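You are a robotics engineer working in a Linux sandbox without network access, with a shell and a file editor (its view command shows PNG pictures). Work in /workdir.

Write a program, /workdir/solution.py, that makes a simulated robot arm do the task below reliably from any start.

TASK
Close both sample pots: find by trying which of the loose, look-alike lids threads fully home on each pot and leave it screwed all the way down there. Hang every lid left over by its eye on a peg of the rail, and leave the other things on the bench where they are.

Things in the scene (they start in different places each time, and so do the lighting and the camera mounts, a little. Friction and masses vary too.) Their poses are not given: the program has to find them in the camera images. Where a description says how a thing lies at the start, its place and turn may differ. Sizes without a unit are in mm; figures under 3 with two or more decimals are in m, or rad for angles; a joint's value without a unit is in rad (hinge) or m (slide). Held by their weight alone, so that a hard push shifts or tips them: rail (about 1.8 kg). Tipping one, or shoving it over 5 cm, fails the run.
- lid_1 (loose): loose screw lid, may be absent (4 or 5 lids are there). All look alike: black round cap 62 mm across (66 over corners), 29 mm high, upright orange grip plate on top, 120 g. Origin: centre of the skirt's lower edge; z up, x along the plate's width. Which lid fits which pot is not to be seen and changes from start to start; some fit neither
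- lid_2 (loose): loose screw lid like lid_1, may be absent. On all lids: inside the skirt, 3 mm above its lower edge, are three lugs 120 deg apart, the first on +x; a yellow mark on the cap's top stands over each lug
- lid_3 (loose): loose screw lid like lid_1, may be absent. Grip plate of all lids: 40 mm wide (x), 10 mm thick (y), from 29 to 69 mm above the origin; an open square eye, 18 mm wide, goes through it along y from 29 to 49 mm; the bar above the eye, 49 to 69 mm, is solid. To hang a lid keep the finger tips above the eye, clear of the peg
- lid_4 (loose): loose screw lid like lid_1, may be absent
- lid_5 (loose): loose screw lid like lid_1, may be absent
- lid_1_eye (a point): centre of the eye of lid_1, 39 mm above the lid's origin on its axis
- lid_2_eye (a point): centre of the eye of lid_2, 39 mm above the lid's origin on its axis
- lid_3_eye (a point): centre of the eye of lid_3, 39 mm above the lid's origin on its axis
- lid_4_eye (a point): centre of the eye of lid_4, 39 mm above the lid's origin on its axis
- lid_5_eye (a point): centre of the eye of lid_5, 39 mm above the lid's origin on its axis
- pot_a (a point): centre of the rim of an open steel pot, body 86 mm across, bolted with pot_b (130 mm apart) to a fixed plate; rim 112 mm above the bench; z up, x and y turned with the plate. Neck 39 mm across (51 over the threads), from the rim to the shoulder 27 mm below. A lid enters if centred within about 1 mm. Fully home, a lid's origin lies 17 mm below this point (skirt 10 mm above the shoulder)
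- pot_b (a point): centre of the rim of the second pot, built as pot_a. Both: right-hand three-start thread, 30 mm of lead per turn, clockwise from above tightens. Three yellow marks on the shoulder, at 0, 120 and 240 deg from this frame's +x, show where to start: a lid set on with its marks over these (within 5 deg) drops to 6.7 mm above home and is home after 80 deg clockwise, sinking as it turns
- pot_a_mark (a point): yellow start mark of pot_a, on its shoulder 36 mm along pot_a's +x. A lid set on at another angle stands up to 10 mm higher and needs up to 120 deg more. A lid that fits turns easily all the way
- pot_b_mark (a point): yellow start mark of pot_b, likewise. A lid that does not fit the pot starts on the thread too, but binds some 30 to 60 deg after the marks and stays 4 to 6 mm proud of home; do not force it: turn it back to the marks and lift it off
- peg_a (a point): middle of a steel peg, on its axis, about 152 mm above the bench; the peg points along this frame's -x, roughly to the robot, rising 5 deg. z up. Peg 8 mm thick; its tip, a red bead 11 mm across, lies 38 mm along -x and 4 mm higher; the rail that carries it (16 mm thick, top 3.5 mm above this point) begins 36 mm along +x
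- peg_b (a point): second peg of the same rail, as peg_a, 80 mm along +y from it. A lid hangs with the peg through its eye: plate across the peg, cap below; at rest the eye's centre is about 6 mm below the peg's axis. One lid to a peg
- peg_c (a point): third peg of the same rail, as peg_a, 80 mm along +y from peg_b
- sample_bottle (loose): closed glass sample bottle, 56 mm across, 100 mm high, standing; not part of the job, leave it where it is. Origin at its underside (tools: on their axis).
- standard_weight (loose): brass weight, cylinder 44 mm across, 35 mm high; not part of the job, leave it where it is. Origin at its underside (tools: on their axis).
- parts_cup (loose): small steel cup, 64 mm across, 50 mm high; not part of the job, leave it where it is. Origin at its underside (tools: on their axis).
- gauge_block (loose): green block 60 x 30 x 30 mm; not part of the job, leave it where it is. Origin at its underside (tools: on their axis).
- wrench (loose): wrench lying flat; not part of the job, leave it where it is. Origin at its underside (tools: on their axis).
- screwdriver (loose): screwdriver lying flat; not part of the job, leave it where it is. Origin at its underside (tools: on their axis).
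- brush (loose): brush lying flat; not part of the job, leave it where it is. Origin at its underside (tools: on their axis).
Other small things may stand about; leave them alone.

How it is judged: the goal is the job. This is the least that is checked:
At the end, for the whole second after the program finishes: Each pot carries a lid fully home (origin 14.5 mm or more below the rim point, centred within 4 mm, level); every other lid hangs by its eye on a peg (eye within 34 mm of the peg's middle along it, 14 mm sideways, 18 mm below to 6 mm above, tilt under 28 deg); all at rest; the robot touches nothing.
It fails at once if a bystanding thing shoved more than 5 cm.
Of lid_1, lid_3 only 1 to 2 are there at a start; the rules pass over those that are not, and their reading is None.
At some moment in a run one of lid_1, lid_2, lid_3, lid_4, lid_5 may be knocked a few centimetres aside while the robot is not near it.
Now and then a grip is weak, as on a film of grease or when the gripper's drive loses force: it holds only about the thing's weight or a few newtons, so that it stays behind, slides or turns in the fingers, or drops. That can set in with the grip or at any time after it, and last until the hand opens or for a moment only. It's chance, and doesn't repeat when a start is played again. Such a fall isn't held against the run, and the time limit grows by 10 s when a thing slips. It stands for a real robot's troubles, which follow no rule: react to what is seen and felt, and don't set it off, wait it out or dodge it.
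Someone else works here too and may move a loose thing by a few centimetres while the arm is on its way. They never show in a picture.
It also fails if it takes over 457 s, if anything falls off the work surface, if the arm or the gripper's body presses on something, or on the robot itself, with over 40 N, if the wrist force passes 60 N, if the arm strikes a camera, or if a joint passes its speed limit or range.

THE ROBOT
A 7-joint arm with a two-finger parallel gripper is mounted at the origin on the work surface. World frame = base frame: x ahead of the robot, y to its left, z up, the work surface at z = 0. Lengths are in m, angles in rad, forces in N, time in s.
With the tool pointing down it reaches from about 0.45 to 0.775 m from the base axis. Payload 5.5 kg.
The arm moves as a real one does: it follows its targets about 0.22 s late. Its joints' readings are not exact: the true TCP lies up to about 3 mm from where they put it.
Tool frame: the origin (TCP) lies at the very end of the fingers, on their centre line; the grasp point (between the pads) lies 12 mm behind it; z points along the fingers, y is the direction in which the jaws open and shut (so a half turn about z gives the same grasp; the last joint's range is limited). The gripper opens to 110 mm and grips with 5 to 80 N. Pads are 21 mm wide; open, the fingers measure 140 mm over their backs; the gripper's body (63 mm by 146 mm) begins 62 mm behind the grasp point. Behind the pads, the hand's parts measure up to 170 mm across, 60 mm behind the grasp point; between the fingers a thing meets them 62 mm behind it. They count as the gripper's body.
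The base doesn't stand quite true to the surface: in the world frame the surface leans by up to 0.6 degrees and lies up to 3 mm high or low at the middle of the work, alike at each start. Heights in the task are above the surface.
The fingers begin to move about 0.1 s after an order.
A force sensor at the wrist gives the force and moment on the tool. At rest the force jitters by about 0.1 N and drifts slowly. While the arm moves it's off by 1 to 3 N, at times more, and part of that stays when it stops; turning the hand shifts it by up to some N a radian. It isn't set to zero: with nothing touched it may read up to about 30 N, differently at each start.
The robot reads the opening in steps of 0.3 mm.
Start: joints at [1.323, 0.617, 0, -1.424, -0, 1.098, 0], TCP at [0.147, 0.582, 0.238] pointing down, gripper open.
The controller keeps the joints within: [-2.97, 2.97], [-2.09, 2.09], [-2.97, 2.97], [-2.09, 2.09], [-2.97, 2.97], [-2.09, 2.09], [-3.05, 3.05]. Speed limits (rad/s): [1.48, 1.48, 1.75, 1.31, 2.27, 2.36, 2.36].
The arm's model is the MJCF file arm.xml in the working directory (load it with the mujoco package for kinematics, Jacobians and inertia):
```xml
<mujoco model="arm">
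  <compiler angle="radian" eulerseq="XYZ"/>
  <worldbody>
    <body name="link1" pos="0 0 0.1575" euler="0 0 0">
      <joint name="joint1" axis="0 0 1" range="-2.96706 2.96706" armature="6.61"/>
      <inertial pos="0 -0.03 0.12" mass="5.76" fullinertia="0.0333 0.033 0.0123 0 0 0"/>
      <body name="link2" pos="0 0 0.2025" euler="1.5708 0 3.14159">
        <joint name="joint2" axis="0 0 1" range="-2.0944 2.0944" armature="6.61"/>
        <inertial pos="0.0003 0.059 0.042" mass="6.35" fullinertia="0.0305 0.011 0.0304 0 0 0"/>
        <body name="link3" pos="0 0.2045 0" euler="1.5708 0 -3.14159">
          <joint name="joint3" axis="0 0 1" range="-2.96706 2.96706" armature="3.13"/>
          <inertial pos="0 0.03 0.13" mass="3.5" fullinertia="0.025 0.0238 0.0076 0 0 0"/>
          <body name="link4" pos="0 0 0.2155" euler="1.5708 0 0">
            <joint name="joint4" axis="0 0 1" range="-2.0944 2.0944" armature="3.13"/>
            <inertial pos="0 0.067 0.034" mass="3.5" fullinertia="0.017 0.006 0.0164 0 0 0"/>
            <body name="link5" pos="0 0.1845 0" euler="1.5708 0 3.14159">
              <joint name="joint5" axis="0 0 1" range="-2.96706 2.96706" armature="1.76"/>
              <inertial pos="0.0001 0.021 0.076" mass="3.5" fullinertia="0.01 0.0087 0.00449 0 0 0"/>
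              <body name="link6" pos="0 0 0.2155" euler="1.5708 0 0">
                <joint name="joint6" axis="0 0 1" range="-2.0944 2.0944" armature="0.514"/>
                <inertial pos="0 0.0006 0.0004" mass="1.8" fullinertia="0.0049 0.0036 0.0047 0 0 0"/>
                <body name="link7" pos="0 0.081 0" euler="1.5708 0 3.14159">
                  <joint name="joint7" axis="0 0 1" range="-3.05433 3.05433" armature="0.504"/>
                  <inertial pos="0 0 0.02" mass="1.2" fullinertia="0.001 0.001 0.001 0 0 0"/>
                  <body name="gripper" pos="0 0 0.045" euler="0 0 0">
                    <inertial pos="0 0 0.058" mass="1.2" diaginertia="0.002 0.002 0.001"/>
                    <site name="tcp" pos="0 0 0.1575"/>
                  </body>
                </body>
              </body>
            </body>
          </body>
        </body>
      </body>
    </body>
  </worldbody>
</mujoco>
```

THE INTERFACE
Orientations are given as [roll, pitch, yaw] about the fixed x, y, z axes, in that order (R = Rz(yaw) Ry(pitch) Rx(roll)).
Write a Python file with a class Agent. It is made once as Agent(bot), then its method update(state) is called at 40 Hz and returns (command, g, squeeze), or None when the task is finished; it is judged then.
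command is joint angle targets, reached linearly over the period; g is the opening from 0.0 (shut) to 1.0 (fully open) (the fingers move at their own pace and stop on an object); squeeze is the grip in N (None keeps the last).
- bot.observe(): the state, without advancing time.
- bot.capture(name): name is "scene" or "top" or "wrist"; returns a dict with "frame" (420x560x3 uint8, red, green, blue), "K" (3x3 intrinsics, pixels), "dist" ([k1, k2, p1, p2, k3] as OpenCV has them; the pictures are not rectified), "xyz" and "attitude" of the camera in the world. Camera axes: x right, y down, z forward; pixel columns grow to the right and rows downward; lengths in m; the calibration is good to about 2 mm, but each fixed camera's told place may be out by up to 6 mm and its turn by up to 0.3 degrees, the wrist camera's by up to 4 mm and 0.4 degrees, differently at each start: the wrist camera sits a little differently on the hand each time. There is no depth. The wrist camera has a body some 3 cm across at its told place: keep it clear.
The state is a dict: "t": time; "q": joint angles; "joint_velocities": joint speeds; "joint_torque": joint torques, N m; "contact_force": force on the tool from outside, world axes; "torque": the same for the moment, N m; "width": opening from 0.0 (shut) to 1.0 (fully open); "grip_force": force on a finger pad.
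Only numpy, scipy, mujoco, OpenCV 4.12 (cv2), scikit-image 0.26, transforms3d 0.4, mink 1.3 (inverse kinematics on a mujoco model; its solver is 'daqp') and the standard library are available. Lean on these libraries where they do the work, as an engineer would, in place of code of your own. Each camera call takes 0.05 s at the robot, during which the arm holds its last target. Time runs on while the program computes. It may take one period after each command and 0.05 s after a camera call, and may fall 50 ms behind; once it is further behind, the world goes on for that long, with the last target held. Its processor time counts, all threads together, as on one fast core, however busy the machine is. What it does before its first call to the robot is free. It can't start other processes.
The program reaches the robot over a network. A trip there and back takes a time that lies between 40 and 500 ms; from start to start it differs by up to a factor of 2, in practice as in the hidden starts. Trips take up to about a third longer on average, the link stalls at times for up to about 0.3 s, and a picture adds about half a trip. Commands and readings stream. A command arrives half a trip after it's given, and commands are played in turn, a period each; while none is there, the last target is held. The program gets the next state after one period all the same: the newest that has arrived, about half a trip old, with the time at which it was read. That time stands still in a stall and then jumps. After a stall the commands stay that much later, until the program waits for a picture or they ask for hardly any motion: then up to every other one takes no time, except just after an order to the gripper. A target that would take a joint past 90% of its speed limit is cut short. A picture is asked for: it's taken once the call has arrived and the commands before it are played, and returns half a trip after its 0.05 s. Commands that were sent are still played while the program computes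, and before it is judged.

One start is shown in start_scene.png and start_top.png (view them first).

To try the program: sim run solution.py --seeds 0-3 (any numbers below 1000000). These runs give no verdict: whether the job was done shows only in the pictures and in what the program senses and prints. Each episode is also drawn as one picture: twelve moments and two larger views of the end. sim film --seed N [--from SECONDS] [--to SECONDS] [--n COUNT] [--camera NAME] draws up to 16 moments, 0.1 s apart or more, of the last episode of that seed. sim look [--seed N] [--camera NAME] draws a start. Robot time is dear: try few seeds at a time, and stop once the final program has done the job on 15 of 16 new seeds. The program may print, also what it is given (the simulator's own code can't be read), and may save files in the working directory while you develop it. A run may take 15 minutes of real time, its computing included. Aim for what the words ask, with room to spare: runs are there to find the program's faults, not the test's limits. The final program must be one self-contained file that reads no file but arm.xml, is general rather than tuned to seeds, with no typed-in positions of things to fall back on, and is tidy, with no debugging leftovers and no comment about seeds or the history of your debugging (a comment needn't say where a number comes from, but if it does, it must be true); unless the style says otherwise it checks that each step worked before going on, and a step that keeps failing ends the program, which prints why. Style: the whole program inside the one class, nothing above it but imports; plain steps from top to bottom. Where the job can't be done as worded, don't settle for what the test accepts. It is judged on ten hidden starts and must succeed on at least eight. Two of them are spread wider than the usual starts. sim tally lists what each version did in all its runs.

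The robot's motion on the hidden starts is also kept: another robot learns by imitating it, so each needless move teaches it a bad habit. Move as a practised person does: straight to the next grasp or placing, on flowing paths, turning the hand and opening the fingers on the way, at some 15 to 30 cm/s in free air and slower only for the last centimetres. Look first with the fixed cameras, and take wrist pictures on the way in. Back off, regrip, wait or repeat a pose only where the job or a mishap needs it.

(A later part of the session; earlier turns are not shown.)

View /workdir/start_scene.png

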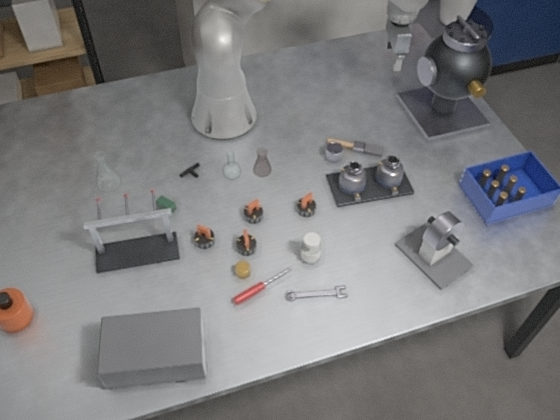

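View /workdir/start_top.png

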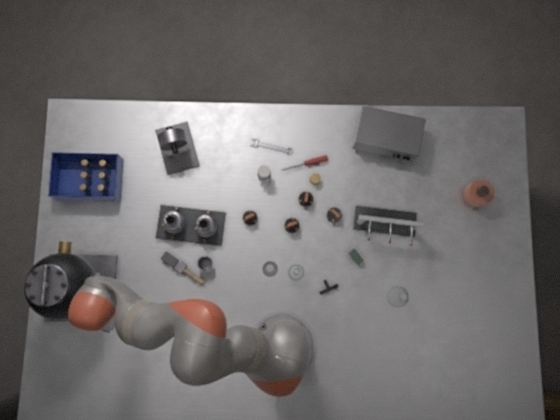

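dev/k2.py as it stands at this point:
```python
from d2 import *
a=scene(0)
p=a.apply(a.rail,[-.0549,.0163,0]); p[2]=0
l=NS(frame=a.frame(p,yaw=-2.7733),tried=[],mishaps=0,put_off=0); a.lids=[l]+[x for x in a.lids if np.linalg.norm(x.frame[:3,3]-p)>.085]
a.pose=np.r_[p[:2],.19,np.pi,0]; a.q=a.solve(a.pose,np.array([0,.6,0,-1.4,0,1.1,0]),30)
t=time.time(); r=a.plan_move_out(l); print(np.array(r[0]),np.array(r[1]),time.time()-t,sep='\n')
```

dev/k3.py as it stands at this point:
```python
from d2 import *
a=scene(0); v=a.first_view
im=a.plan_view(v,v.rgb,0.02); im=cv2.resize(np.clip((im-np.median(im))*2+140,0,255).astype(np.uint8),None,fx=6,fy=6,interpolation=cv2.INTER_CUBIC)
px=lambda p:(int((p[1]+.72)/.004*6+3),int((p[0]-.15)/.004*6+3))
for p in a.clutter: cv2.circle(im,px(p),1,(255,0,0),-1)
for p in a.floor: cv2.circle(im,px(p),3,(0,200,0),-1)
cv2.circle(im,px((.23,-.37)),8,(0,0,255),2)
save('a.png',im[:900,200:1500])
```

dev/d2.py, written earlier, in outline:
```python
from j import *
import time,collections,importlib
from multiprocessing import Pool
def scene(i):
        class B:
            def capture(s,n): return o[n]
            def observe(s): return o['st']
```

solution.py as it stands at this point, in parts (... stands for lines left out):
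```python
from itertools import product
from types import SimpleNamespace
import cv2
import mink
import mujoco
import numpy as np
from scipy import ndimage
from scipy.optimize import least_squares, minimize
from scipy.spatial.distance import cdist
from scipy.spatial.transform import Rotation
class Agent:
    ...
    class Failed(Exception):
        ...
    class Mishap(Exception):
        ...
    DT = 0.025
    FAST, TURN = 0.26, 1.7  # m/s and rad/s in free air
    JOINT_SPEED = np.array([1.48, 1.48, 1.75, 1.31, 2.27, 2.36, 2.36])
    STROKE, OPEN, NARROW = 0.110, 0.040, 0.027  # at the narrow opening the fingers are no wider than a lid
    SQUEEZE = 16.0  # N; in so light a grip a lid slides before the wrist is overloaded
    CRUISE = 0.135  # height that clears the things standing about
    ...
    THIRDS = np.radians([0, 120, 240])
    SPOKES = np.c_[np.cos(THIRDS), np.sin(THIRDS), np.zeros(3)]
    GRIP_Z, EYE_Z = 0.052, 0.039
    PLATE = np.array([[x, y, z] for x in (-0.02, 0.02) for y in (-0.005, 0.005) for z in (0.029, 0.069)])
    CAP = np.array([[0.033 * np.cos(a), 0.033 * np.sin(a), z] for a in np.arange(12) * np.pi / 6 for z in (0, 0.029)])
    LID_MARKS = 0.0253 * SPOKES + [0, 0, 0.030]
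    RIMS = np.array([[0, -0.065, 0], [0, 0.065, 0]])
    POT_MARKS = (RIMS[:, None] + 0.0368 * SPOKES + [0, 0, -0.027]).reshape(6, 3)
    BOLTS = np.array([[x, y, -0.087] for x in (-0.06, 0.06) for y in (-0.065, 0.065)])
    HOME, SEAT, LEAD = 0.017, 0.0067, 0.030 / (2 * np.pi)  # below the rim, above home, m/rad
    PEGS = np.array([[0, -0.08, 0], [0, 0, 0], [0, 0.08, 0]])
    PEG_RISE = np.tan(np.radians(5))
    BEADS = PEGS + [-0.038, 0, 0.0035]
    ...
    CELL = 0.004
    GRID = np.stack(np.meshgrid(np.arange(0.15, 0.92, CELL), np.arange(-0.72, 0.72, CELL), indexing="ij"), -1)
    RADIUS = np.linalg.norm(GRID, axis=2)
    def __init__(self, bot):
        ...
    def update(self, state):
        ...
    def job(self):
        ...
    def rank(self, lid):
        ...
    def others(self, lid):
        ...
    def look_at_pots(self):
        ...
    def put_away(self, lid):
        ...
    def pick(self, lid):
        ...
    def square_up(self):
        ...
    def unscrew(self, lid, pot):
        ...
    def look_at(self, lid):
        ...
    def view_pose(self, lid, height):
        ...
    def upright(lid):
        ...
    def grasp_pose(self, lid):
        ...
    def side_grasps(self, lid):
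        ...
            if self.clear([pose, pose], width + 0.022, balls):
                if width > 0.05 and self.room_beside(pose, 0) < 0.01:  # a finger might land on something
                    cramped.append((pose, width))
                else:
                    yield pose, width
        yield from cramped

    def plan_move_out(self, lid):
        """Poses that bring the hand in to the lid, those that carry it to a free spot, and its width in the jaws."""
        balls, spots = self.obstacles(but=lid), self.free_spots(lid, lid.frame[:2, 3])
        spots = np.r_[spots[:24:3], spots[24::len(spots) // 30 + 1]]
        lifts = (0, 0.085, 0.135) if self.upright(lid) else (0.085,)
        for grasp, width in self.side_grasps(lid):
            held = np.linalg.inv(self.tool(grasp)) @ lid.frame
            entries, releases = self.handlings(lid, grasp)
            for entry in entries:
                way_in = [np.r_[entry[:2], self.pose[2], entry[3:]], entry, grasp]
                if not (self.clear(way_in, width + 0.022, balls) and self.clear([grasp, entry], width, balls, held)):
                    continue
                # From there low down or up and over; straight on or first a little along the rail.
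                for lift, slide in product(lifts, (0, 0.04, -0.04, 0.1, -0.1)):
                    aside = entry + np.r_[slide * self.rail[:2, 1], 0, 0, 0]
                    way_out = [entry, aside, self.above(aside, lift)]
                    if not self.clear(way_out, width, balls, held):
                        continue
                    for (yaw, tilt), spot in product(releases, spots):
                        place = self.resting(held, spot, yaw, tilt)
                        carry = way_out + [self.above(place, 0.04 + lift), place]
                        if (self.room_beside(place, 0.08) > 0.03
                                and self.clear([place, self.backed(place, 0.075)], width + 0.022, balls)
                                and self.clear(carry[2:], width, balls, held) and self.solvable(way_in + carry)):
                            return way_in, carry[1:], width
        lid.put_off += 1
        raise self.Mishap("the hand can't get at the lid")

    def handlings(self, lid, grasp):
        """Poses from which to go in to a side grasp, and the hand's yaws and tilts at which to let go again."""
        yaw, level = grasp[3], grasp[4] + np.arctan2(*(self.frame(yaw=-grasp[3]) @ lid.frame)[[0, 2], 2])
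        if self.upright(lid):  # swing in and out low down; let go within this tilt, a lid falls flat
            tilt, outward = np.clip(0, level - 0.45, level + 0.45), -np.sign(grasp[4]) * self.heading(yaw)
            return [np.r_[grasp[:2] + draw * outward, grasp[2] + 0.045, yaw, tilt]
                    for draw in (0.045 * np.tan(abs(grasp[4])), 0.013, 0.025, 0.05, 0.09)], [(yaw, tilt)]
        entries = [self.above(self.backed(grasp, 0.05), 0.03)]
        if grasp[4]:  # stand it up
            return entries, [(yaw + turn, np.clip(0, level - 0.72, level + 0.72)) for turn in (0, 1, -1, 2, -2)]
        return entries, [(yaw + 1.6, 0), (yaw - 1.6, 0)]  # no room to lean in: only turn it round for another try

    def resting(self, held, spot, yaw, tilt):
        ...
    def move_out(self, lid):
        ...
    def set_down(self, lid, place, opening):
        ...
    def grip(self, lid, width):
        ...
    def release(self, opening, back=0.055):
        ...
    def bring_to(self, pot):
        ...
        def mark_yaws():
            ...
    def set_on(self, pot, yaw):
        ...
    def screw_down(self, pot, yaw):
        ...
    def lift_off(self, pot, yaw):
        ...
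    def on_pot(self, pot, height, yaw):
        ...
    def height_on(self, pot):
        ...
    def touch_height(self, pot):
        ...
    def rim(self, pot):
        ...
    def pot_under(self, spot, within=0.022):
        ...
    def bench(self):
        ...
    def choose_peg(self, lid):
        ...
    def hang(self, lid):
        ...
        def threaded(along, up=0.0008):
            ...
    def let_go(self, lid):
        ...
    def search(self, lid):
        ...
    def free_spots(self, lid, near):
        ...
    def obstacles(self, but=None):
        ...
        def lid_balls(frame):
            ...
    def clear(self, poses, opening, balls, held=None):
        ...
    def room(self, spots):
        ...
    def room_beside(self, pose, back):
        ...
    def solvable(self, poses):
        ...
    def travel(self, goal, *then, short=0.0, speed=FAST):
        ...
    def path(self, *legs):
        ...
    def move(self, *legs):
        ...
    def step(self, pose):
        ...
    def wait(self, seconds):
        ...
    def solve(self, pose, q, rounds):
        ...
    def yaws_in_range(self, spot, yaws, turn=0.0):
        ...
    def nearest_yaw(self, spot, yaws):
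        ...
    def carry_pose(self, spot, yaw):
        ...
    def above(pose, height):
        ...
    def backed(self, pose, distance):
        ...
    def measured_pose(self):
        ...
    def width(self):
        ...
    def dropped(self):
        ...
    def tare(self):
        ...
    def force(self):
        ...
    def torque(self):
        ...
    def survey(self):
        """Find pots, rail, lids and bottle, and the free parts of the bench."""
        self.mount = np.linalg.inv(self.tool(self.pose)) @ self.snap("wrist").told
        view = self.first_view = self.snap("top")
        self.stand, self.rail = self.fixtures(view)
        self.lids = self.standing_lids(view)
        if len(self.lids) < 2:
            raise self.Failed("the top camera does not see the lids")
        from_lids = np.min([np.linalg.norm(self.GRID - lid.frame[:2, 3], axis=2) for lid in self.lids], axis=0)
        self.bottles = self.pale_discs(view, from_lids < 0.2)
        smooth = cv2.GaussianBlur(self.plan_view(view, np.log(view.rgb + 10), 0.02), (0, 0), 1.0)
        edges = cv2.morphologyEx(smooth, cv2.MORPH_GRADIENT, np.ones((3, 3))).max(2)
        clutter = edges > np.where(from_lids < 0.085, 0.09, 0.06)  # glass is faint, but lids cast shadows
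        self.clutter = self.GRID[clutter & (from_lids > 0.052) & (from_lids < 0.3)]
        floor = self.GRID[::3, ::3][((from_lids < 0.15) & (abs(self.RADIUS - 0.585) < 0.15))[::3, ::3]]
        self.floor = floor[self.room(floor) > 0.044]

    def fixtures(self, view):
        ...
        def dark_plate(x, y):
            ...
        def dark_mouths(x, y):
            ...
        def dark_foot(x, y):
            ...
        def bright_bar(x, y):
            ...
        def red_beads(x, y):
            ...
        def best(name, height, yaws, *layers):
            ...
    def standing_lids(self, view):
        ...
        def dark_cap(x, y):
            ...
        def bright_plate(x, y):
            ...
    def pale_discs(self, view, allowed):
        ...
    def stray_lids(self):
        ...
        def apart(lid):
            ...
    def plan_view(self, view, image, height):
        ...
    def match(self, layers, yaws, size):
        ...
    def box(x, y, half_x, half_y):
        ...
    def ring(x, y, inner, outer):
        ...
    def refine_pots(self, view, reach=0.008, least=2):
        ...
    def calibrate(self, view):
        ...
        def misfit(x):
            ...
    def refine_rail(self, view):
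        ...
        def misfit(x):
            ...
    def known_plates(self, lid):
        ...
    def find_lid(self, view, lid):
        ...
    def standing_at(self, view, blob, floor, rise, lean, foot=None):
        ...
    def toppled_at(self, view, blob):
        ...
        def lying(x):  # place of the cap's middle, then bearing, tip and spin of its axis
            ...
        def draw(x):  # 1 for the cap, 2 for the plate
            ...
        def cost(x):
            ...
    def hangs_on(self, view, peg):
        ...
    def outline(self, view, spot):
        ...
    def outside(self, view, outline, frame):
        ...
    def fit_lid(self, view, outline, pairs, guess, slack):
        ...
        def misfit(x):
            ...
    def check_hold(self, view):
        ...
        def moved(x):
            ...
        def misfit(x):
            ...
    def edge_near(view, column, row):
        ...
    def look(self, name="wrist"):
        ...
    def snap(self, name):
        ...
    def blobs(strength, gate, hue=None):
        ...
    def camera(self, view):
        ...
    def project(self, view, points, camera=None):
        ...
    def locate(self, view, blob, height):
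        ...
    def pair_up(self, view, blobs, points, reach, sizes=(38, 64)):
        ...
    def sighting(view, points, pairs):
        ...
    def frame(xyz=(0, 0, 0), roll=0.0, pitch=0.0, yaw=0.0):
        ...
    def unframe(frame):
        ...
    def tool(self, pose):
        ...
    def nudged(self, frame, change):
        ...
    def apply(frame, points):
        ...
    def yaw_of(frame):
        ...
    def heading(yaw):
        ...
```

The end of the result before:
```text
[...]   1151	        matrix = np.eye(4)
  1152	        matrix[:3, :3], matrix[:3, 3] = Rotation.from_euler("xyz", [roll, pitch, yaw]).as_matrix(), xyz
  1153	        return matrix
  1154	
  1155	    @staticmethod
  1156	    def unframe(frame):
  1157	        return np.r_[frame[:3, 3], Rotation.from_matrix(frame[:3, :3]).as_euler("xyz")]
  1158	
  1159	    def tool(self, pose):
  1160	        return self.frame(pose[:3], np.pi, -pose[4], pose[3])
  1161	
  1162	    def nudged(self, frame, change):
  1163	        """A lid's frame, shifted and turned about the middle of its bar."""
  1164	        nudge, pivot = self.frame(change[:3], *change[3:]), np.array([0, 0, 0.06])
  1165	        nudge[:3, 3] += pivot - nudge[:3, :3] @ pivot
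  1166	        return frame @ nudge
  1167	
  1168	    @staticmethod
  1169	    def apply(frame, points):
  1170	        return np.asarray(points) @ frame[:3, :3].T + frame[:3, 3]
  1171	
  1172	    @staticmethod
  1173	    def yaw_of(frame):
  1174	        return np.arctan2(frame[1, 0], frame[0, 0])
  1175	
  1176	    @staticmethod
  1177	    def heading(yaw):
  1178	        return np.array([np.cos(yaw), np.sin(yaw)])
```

```bash
cd /workdir; python - <<'E'
s=open('solution.py').read()
s=s.replace('''        clutter = edges > np.where(from_lids < 0.085, 0.09, 0.06)  # glass is faint, but lids cast shadows
''','''        clutter = edges > np.where(from_lids < 0.13, 0.09, 0.06)  # glass is faint, but lids cast shadows
''').replace("from_lids < 0.15) &","from_lids < 0.19) &")
open('solution.py','w').write(s)
E
export OMP_NUM_THREADS=1; cd dev; python d2.py; python k2.py; python k3.py
```

View /workdir/pics/a.png

```text
14 2 [-0.0451  0.0919] r 0.54 grasps 36 195
14 3 [-0.0588  0.0991] r 0.53 grasps 55 204
4 7 [-0.0321  0.0798] r 0.64 grasps 10 318
9 1 [-0.044   0.0919] r 0.59 grasps 31 156
0 2 [-0.0563  0.0951] r 0.42 grasps 27 71
0 3 [-0.0327  0.1158] r 0.44 grasps 15 71
0 9 [-0.0294  0.0845] r 0.45 grasps 0 71
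0 13 [-0.0742  0.0572] r 0.42 grasps 4 71
Counter({0.04: 95, 0.01: 71, 0.064: 48, 'plain': 31, 'fail': 8}) [0.0663 0.1475 0.4927 5.215 ]
[[ 0.3424 -0.2526  0.19   -0.1577  0.    ]
 [ 0.3424 -0.2526  0.061  -0.1577  0.    ]
 [ 0.3553 -0.2546  0.016  -0.1577  0.0873]]
[[ 0.3424 -0.2526  0.061  -0.1577  0.    ]
 [ 0.3424 -0.2526  0.061  -0.1577  0.    ]
 [ 0.2306 -0.382   0.0606 -0.1577  0.    ]
 [ 0.2306 -0.382   0.0206 -0.1577  0.    ]]
0.13090991973876953
```

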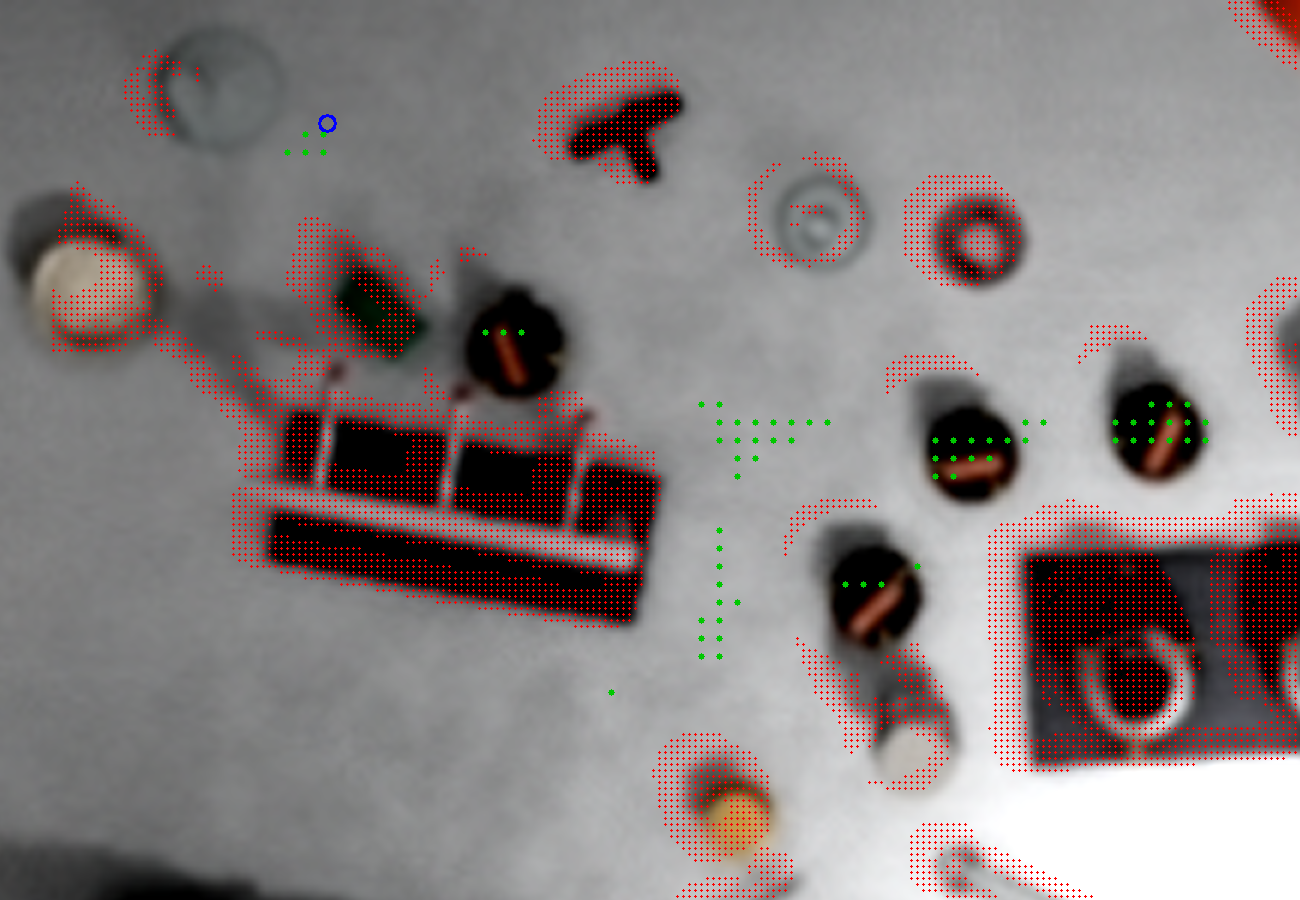

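```bash
cd /workdir; python - <<'E'
s=open('solution.py').read()
a=s.index("        balls, spots = self.obstacles(but=lid), self.free_spots(lid, lid.frame[:2, 3])")
b=s.index("        lid.put_off += 1")
s=s[:a]+'''        balls, spots = self.obstacles(but=lid), self.free_spots(lid, (2 * lid.frame[:2, 3] + self.stand[:2, 3]) / 3)
        spots = np.r_[spots[:24:3], spots[24::len(spots) // 30 + 1]]
        lifts = (0, 0.085, 0.135) if self.upright(lid) else (0.085,)
        for grasp, width in self.side_grasps(lid):
            held = np.linalg.inv(self.tool(grasp)) @ lid.frame
            entries, releases = self.handlings(lid, grasp)
            for entry in entries:
                way_in = [np.r_[entry[:2], self.pose[2], entry[3:]], entry, grasp]
                if not (self.clear(way_in, width + 0.022, balls) and self.clear([grasp, entry], width, balls, held)):
                    continue
                # From there low down or up and over; straight on or first a little along the rail.
                asides = [entry + np.r_[slide * self.rail[:2, 1], 0, 0, 0]
                          for slide in (0, 0.025, -0.025, 0.055, -0.055, 0.1, -0.1)]
                ways_out = [[entry, aside, self.above(aside, lift)] for lift, aside in product(lifts, asides)]
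                ways_out = [way for way in ways_out if self.clear(way, width, balls, held)]
                for (yaw, tilt), spot in product(releases, spots):
                    place = self.resting(held, spot, yaw, tilt)
                    if not (self.room_beside(place, 0.08) > 0.02
                            and self.clear([place, self.backed(place, 0.075)], width + 0.022, balls)):
                        continue
                    for way_out in ways_out:
                        carry = way_out + [self.above(place, 0.04 + way_out[2][2] - entry[2]), place]
                        if self.clear(carry[2:], width, balls, held) and self.solvable(way_in + carry):
                            return way_in, carry[1:], width
'''+s[b:]
open('solution.py','w').write(s)
E
export OMP_NUM_THREADS=1; cd dev; python d2.py; python k2.py
```

```text
4 7 [-0.0321  0.0798] r 0.64 grasps 10 318
0 2 [-0.0563  0.0951] r 0.42 grasps 27 71
0 9 [-0.0294  0.0845] r 0.45 grasps 0 71
0 13 [-0.0742  0.0572] r 0.42 grasps 4 71
14 2 [-0.0451  0.0919] r 0.54 grasps 36 195
Counter({0.04: 95, 0.01: 71, 0.064: 51, 'plain': 31, 'fail': 5}) [0.0769 0.1574 0.6016 5.7612]
[[ 0.3319 -0.2676  0.19    3.3766  0.    ]
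 [ 0.3319 -0.2676  0.0611  3.3766  0.    ]
 [ 0.3562 -0.2618  0.0161  3.3766 -0.1745]]
[[ 0.3319 -0.2676  0.0611  3.3766  0.    ]
 [ 0.3319 -0.2676  0.0611  3.3766  0.    ]
 [ 0.2192 -0.3775  0.0648  3.3766  0.    ]
 [ 0.2192 -0.3775  0.0248  3.3766  0.    ]]
0.13967633247375488
```

```bash
cd /workdir/dev; export OMP_NUM_THREADS=1; cat > k4.py <<'E'
from d2 import *
a=scene(0)
p=a.apply(a.rail,[-.0549,.0163,0]); p[2]=0
l=NS(frame=a.frame(p,yaw=-2.7733),tried=[],mishaps=0,put_off=0); a.lids=[l]+[x for x in a.lids if np.linalg.norm(x.frame[:3,3]-p)>.085]
a.pose=np.r_[p[:2],.19,np.pi,0]; a.q=a.solve(a.pose,np.array([0,.6,0,-1.4,0,1.1,0]),30)
sp=a.free_spots(l,(2*p[:2]+a.stand[:2,3])/3); print(np.c_[sp,a.room(sp)])
a.floor=a.floor[a.floor[:,0]>.3]
t=time.time(); r=a.plan_move_out(l); print(np.array(r[0]),np.array(r[1]),time.time()-t,sep='\n')
E
python k4.py
```

```text
[[ 0.4297 -0.0851  0.0645]
 [ 0.4417 -0.0851  0.0544]
 [ 0.4297 -0.0731  0.0595]
 [ 0.4297 -0.0611  0.0557]
 [ 0.4417 -0.0731  0.0483]
 [ 0.4297 -0.0491  0.0526]
 [ 0.4417 -0.0611  0.0447]
 [ 0.5737 -0.1091  0.052 ]
 [ 0.5737 -0.1211  0.0483]
 [ 0.5857 -0.1091  0.052 ]
 [ 0.5857 -0.1211  0.052 ]
 [ 0.6097 -0.1811  0.044 ]
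 [ 0.2377 -0.3731  0.0561]
 [ 0.2377 -0.3851  0.056 ]
 [ 0.2497 -0.3731  0.0442]
 [ 0.2497 -0.3851  0.044 ]
 [ 0.2497 -0.3971  0.0456]]
Traceback (most recent call last):
  File "/workdir/dev/k4.py", line 8, in <module>
    t=time.time(); r=a.plan_move_out(l); print(np.array(r[0]),np.array(r[1]),time.time()-t,sep='\n')
                     ~~~~~~~~~~~~~~~^^^
  File "/workdir/solution.py", line 296, in plan_move_out
    raise self.Mishap("the hand can't get at the lid")
solution.Agent.Mishap: the hand can't get at the lid
```

```bash
cd /workdir/dev; export OMP_NUM_THREADS=1; cat >> k4.py <<'E'
E
sed -i '$d' k4.py; cat >> k4.py <<'E'
from itertools import product
balls=a.obstacles(but=l)
for grasp,width in a.side_grasps(l):
    held=np.linalg.inv(a.tool(grasp))@l.frame
    entries,releases=a.handlings(l,grasp)
    for entry in entries:
        way_in=[np.r_[entry[:2],a.pose[2],entry[3:]],entry,grasp]
        if not (a.clear(way_in,width+.022,balls) and a.clear([grasp,entry],width,balls,held)): continue
        wo=[(li,s) for li,s in product((0,.085,.135),(0,.025,-.025,.055,-.055,.1,-.1)) if a.clear([entry,entry+np.r_[s*a.rail[:2,1],0,0,0],a.above(entry+np.r_[s*a.rail[:2,1],0,0,0],li)],width,balls,held)]
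        print(grasp,entry,wo)
        for s in sp[:12]:
            pl=a.resting(held,s,*releases[0]); print('   ',s,round(a.room_beside(pl,.08),3),a.clear([pl,a.backed(pl,.075)],width+.022,balls),a.clear([pl,a.above(pl,.175)],width,balls,held))
E
python k4.py | tail -n +18 | head -70
```

```text
[ 0.3562 -0.2618  0.0161  3.3766 -0.1745] [ 0.3319 -0.2676  0.0611  3.3766  0.    ] [(0, 0)]
    [ 0.4297 -0.0851] 0.032 True True
    [ 0.4417 -0.0851] 0.023 True True
    [ 0.4297 -0.0731] 0.034 True True
    [ 0.4297 -0.0611] 0.022 True True
    [ 0.4417 -0.0731] 0.033 True True
    [ 0.4297 -0.0491] 0.01 False False
    [ 0.4417 -0.0611] 0.022 True True
    [ 0.5737 -0.1091] 0.01 False True
    [ 0.5737 -0.1211] 0.005 True True
    [ 0.5857 -0.1091] 0.019 False True
    [ 0.5857 -0.1211] 0.014 True True
    [ 0.6097 -0.1811] 0.035 True True
[ 0.3553 -0.2546  0.016  -0.1577  0.0873] [ 0.3424 -0.2526  0.061  -0.1577  0.    ] [(0, 0), (0, -0.025), (0, -0.055), (0, -0.1), (0.085, -0.055), (0.135, -0.055)]
    [ 0.4297 -0.0851] 0.038 True True
    [ 0.4417 -0.0851] 0.042 True True
    [ 0.4297 -0.0731] 0.027 True True
    [ 0.4297 -0.0611] 0.016 False False
    [ 0.4417 -0.0731] 0.033 True True
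    [ 0.4297 -0.0491] 0.009 False False
    [ 0.4417 -0.0611] 0.025 False True
    [ 0.5737 -0.1091] 0.012 False False
    [ 0.5737 -0.1211] 0.001 False False
    [ 0.5857 -0.1091] 0.002 False True
    [ 0.5857 -0.1211] 0.004 True True
    [ 0.6097 -0.1811] 0.021 False False
[ 0.3562 -0.2618  0.0161  0.235   0.1745] [ 0.3319 -0.2676  0.0611  0.235   0.    ] [(0, 0)]
    [ 0.4297 -0.0851] 0.032 True True
    [ 0.4417 -0.0851] 0.023 True True
    [ 0.4297 -0.0731] 0.034 True True
    [ 0.4297 -0.0611] 0.022 True True
    [ 0.4417 -0.0731] 0.033 True True
    [ 0.4297 -0.0491] 0.01 False False
    [ 0.4417 -0.0611] 0.022 True True
    [ 0.5737 -0.1091] 0.01 False False
    [ 0.5737 -0.1211] 0.005 False False
    [ 0.5857 -0.1091] 0.019 False False
    [ 0.5857 -0.1211] 0.014 False False
    [ 0.6097 -0.1811] 0.035 True True
```

```bash
cd /workdir; sed -i 's/lifts = (0, 0.085, 0.135) if/lifts = (0, 0.085, 0.15) if/; s/self.room_beside(place, 0.08) > 0.02$/self.room_beside(place, 0.08) > 0.028/' solution.py; export OMP_NUM_THREADS=1; cd dev; python d2.py; python k2.py
```

```text
0 2 [-0.0563  0.0951] r 0.42 grasps 27 71
0 9 [-0.0294  0.0845] r 0.45 grasps 0 71
0 13 [-0.0742  0.0572] r 0.42 grasps 4 71
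4 7 [-0.0321  0.0798] r 0.64 grasps 10 318
14 2 [-0.0451  0.0919] r 0.54 grasps 36 195
14 3 [-0.0588  0.0991] r 0.53 grasps 55 204
Counter({0.04: 95, 0.01: 71, 0.064: 50, 'plain': 31, 'fail': 6}) [0.0762 0.1611 0.7846 5.3484]
[[ 0.3319 -0.2676  0.19    3.3766  0.    ]
 [ 0.3319 -0.2676  0.0611  3.3766  0.    ]
 [ 0.3562 -0.2618  0.0161  3.3766 -0.1745]]
[[ 0.3319 -0.2676  0.0611  3.3766  0.    ]
 [ 0.3319 -0.2676  0.0611  3.3766  0.    ]
 [ 0.2192 -0.3775  0.0648  3.3766  0.    ]
 [ 0.2192 -0.3775  0.0248  3.3766  0.    ]]
0.13837313652038574
```

```bash
cd /workdir; python - <<'E'
s=open('solution.py').read()
a=s.index("    def plan_move_out(self, lid):")
b=s.index("    def handlings(self")
s=s[:a]+'''    def plan_move_out(self, lid):
        """Poses that bring the hand in to the lid, those that carry it to a free spot, and its width in the jaws."""
        balls, spots = self.obstacles(but=lid), self.free_spots(lid, (2 * lid.frame[:2, 3] + self.stand[:2, 3]) / 3)
        for choice in (spots[:9:3], np.r_[spots[1:24:3], spots[24::len(spots) // 30 + 1]]):  # the best spots first
            for way_in, ways_out, releases, held, width in self.ways_to(lid, balls):
                for (yaw, tilt), spot in product(releases, choice):
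                    place = self.resting(held, spot, yaw, tilt)
                    if not (self.room_beside(place, 0.08) > 0.028
                            and self.clear([place, self.backed(place, 0.075)], width + 0.022, balls)):
                        continue
                    for entry, aside, lifted in ways_out:
                        carry = [aside, lifted, self.above(place, 0.04 + lifted[2] - entry[2]), place]
                        if self.clear(carry[1:], width, balls, held) and self.solvable([*way_in, entry, *carry]):
                            return way_in, carry, width
        lid.put_off += 1
        raise self.Mishap("the hand can't get at the lid")

    def ways_to(self, lid, balls):
        """Each clear way in to a side grasp, with the clear ways out: along the rail a little or not, then up or not."""
        lifts, slides = (0, 0.085, 0.15) if self.upright(lid) else (0.085,), (0, 0.025, -0.025, 0.055, -0.055, 0.1, -0.1)
        for grasp, width in self.side_grasps(lid):
            held = np.linalg.inv(self.tool(grasp)) @ lid.frame
            entries, releases = self.handlings(lid, grasp)
            for entry in entries:
                way_in = [np.r_[entry[:2], self.pose[2], entry[3:]], entry, grasp]
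                if self.clear(way_in, width + 0.022, balls) and self.clear([grasp, entry], width, balls, held):
                    asides = [entry + np.r_[slide * self.rail[:2, 1], 0, 0, 0] for slide in slides]
                    ways = [[entry, aside, self.above(aside, lift)] for lift, aside in product(lifts, asides)]
                    yield way_in, [way for way in ways if self.clear(way, width, balls, held)], releases, held, width

'''+s[b:]
s=s.replace('''        """Each clear way in to a side grasp, with the clear ways out: along the rail a little or not, then up or not."""
        lifts, slides = (0, 0.085, 0.15) if self.upright(lid) else (0.085,), (0, 0.025, -0.025, 0.055, -0.055, 0.1, -0.1)
''','''        """Each clear way in to a side grasp, with the clear ways out: a slide along the rail, then a lift."""
        slides = (0, 0.025, -0.025, 0.055, -0.055, 0.1, -0.1)
        lifts = (0, 0.085, 0.15) if self.upright(lid) else (0.085,)
''')
open('solution.py','w').write(s)
E
awk 'length>120' solution.py; export OMP_NUM_THREADS=1; cd dev; python d2.py; python k2.py
```

```text
4 7 [-0.0321  0.0798] r 0.64 grasps 10 318
0 2 [-0.0563  0.0951] r 0.42 grasps 27 71
0 9 [-0.0294  0.0845] r 0.45 grasps 0 71
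0 13 [-0.0742  0.0572] r 0.42 grasps 4 71
14 2 [-0.0451  0.0919] r 0.54 grasps 36 195
Counter({0.04: 83, 0.064: 67, 0.01: 67, 'plain': 31, 'fail': 5}) [0.0812 0.4196 1.1313 4.392 ]
[[ 0.3424 -0.2526  0.19   -0.1577  0.    ]
 [ 0.3424 -0.2526  0.061  -0.1577  0.    ]
 [ 0.3553 -0.2546  0.016  -0.1577  0.0873]]
[[ 0.3424 -0.2526  0.061  -0.1577  0.    ]
 [ 0.3424 -0.2526  0.061  -0.1577  0.    ]
 [ 0.2186 -0.382   0.0606 -0.1577  0.    ]
 [ 0.2186 -0.382   0.0206 -0.1577  0.    ]]
0.34275126457214355
```

```bash
cd /workdir/dev; export OMP_NUM_THREADS=1; head -6 k4.py > k5.py; cat >> k5.py <<'E'
balls=a.obstacles(but=l)
for way_in,ways,rel,held,width in a.ways_to(l,balls):
    for s in sp[:7]:
        pl=a.resting(held,s,*rel[0])
        for e,asd,li in ways:
            if li[2]-e[2]<.1: continue
            c=[asd,li,a.above(pl,.04+li[2]-e[2]),pl]
            print(s,li,a.clear(c[1:3],width,balls,held),a.clear(c[1:3],width,balls),a.clear(c[2:],width,balls,held),a.solvable([*way_in,e,*c]))
E
python k5.py | tail -n +18 | head -20
```

```text
[ 0.4297 -0.0851] [ 0.3338 -0.3069  0.211  -0.1577  0.    ] True True True False
[ 0.4417 -0.0851] [ 0.3338 -0.3069  0.211  -0.1577  0.    ] True True True False
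[ 0.4297 -0.0731] [ 0.3338 -0.3069  0.211  -0.1577  0.    ] True True True False
[ 0.4297 -0.0611] [ 0.3338 -0.3069  0.211  -0.1577  0.    ] True True False False
[ 0.4417 -0.0731] [ 0.3338 -0.3069  0.211  -0.1577  0.    ] True True True False
[ 0.4297 -0.0491] [ 0.3338 -0.3069  0.211  -0.1577  0.    ] True True False False
[ 0.4417 -0.0611] [ 0.3338 -0.3069  0.211  -0.1577  0.    ] True True True False
```

```bash
cd /workdir; python - <<'E'
s=open('solution.py').read()
s=s.replace('''            return [np.r_[grasp[:2] + draw * outward, grasp[2] + 0.045, yaw, tilt]
                    for draw in (0.045 * np.tan(abs(grasp[4])), 0.013, 0.025, 0.05, 0.09)], [(yaw, tilt)]
''','''            entries = [np.r_[grasp[:2] + draw * outward, grasp[2] + 0.045, yaw, tilt]
                       for draw in (0.045 * np.tan(abs(grasp[4])), 0.013, 0.025, 0.05, 0.09)]
            return entries, [(yaw + turn, tilt) for turn in (0, 0.5, -0.5)]
''')
s=s.replace("(spots[:9:3], np.r_[spots[1:24:3], spots[24::len(spots) // 30 + 1]])","(spots[:12:2], spots[12::len(spots) // 30 + 1])")
open('solution.py','w').write(s)
E
export OMP_NUM_THREADS=1; cd dev; python d2.py; python k2.py
```

```text
4 7 [-0.0321  0.0798] r 0.64 grasps 10 318
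14 2 [-0.0451  0.0919] r 0.54 grasps 36 195
0 9 [-0.0294  0.0845] r 0.45 grasps 0 71
0 13 [-0.0742  0.0572] r 0.42 grasps 4 71
Counter({0.04: 95, 0.01: 70, 0.064: 53, 'plain': 31, 'fail': 4}) [0.0735 0.1539 0.5526 3.5112]
[[ 0.3424 -0.2526  0.19   -0.1577  0.    ]
 [ 0.3424 -0.2526  0.061  -0.1577  0.    ]
 [ 0.3553 -0.2546  0.016  -0.1577  0.0873]]
[[ 0.3338 -0.3069  0.061  -0.1577  0.    ]
 [ 0.3338 -0.3069  0.211  -0.1577  0.    ]
 [ 0.4115 -0.0796  0.2106  0.3423  0.    ]
 [ 0.4115 -0.0796  0.0206  0.3423  0.    ]]
0.19070935249328613
```

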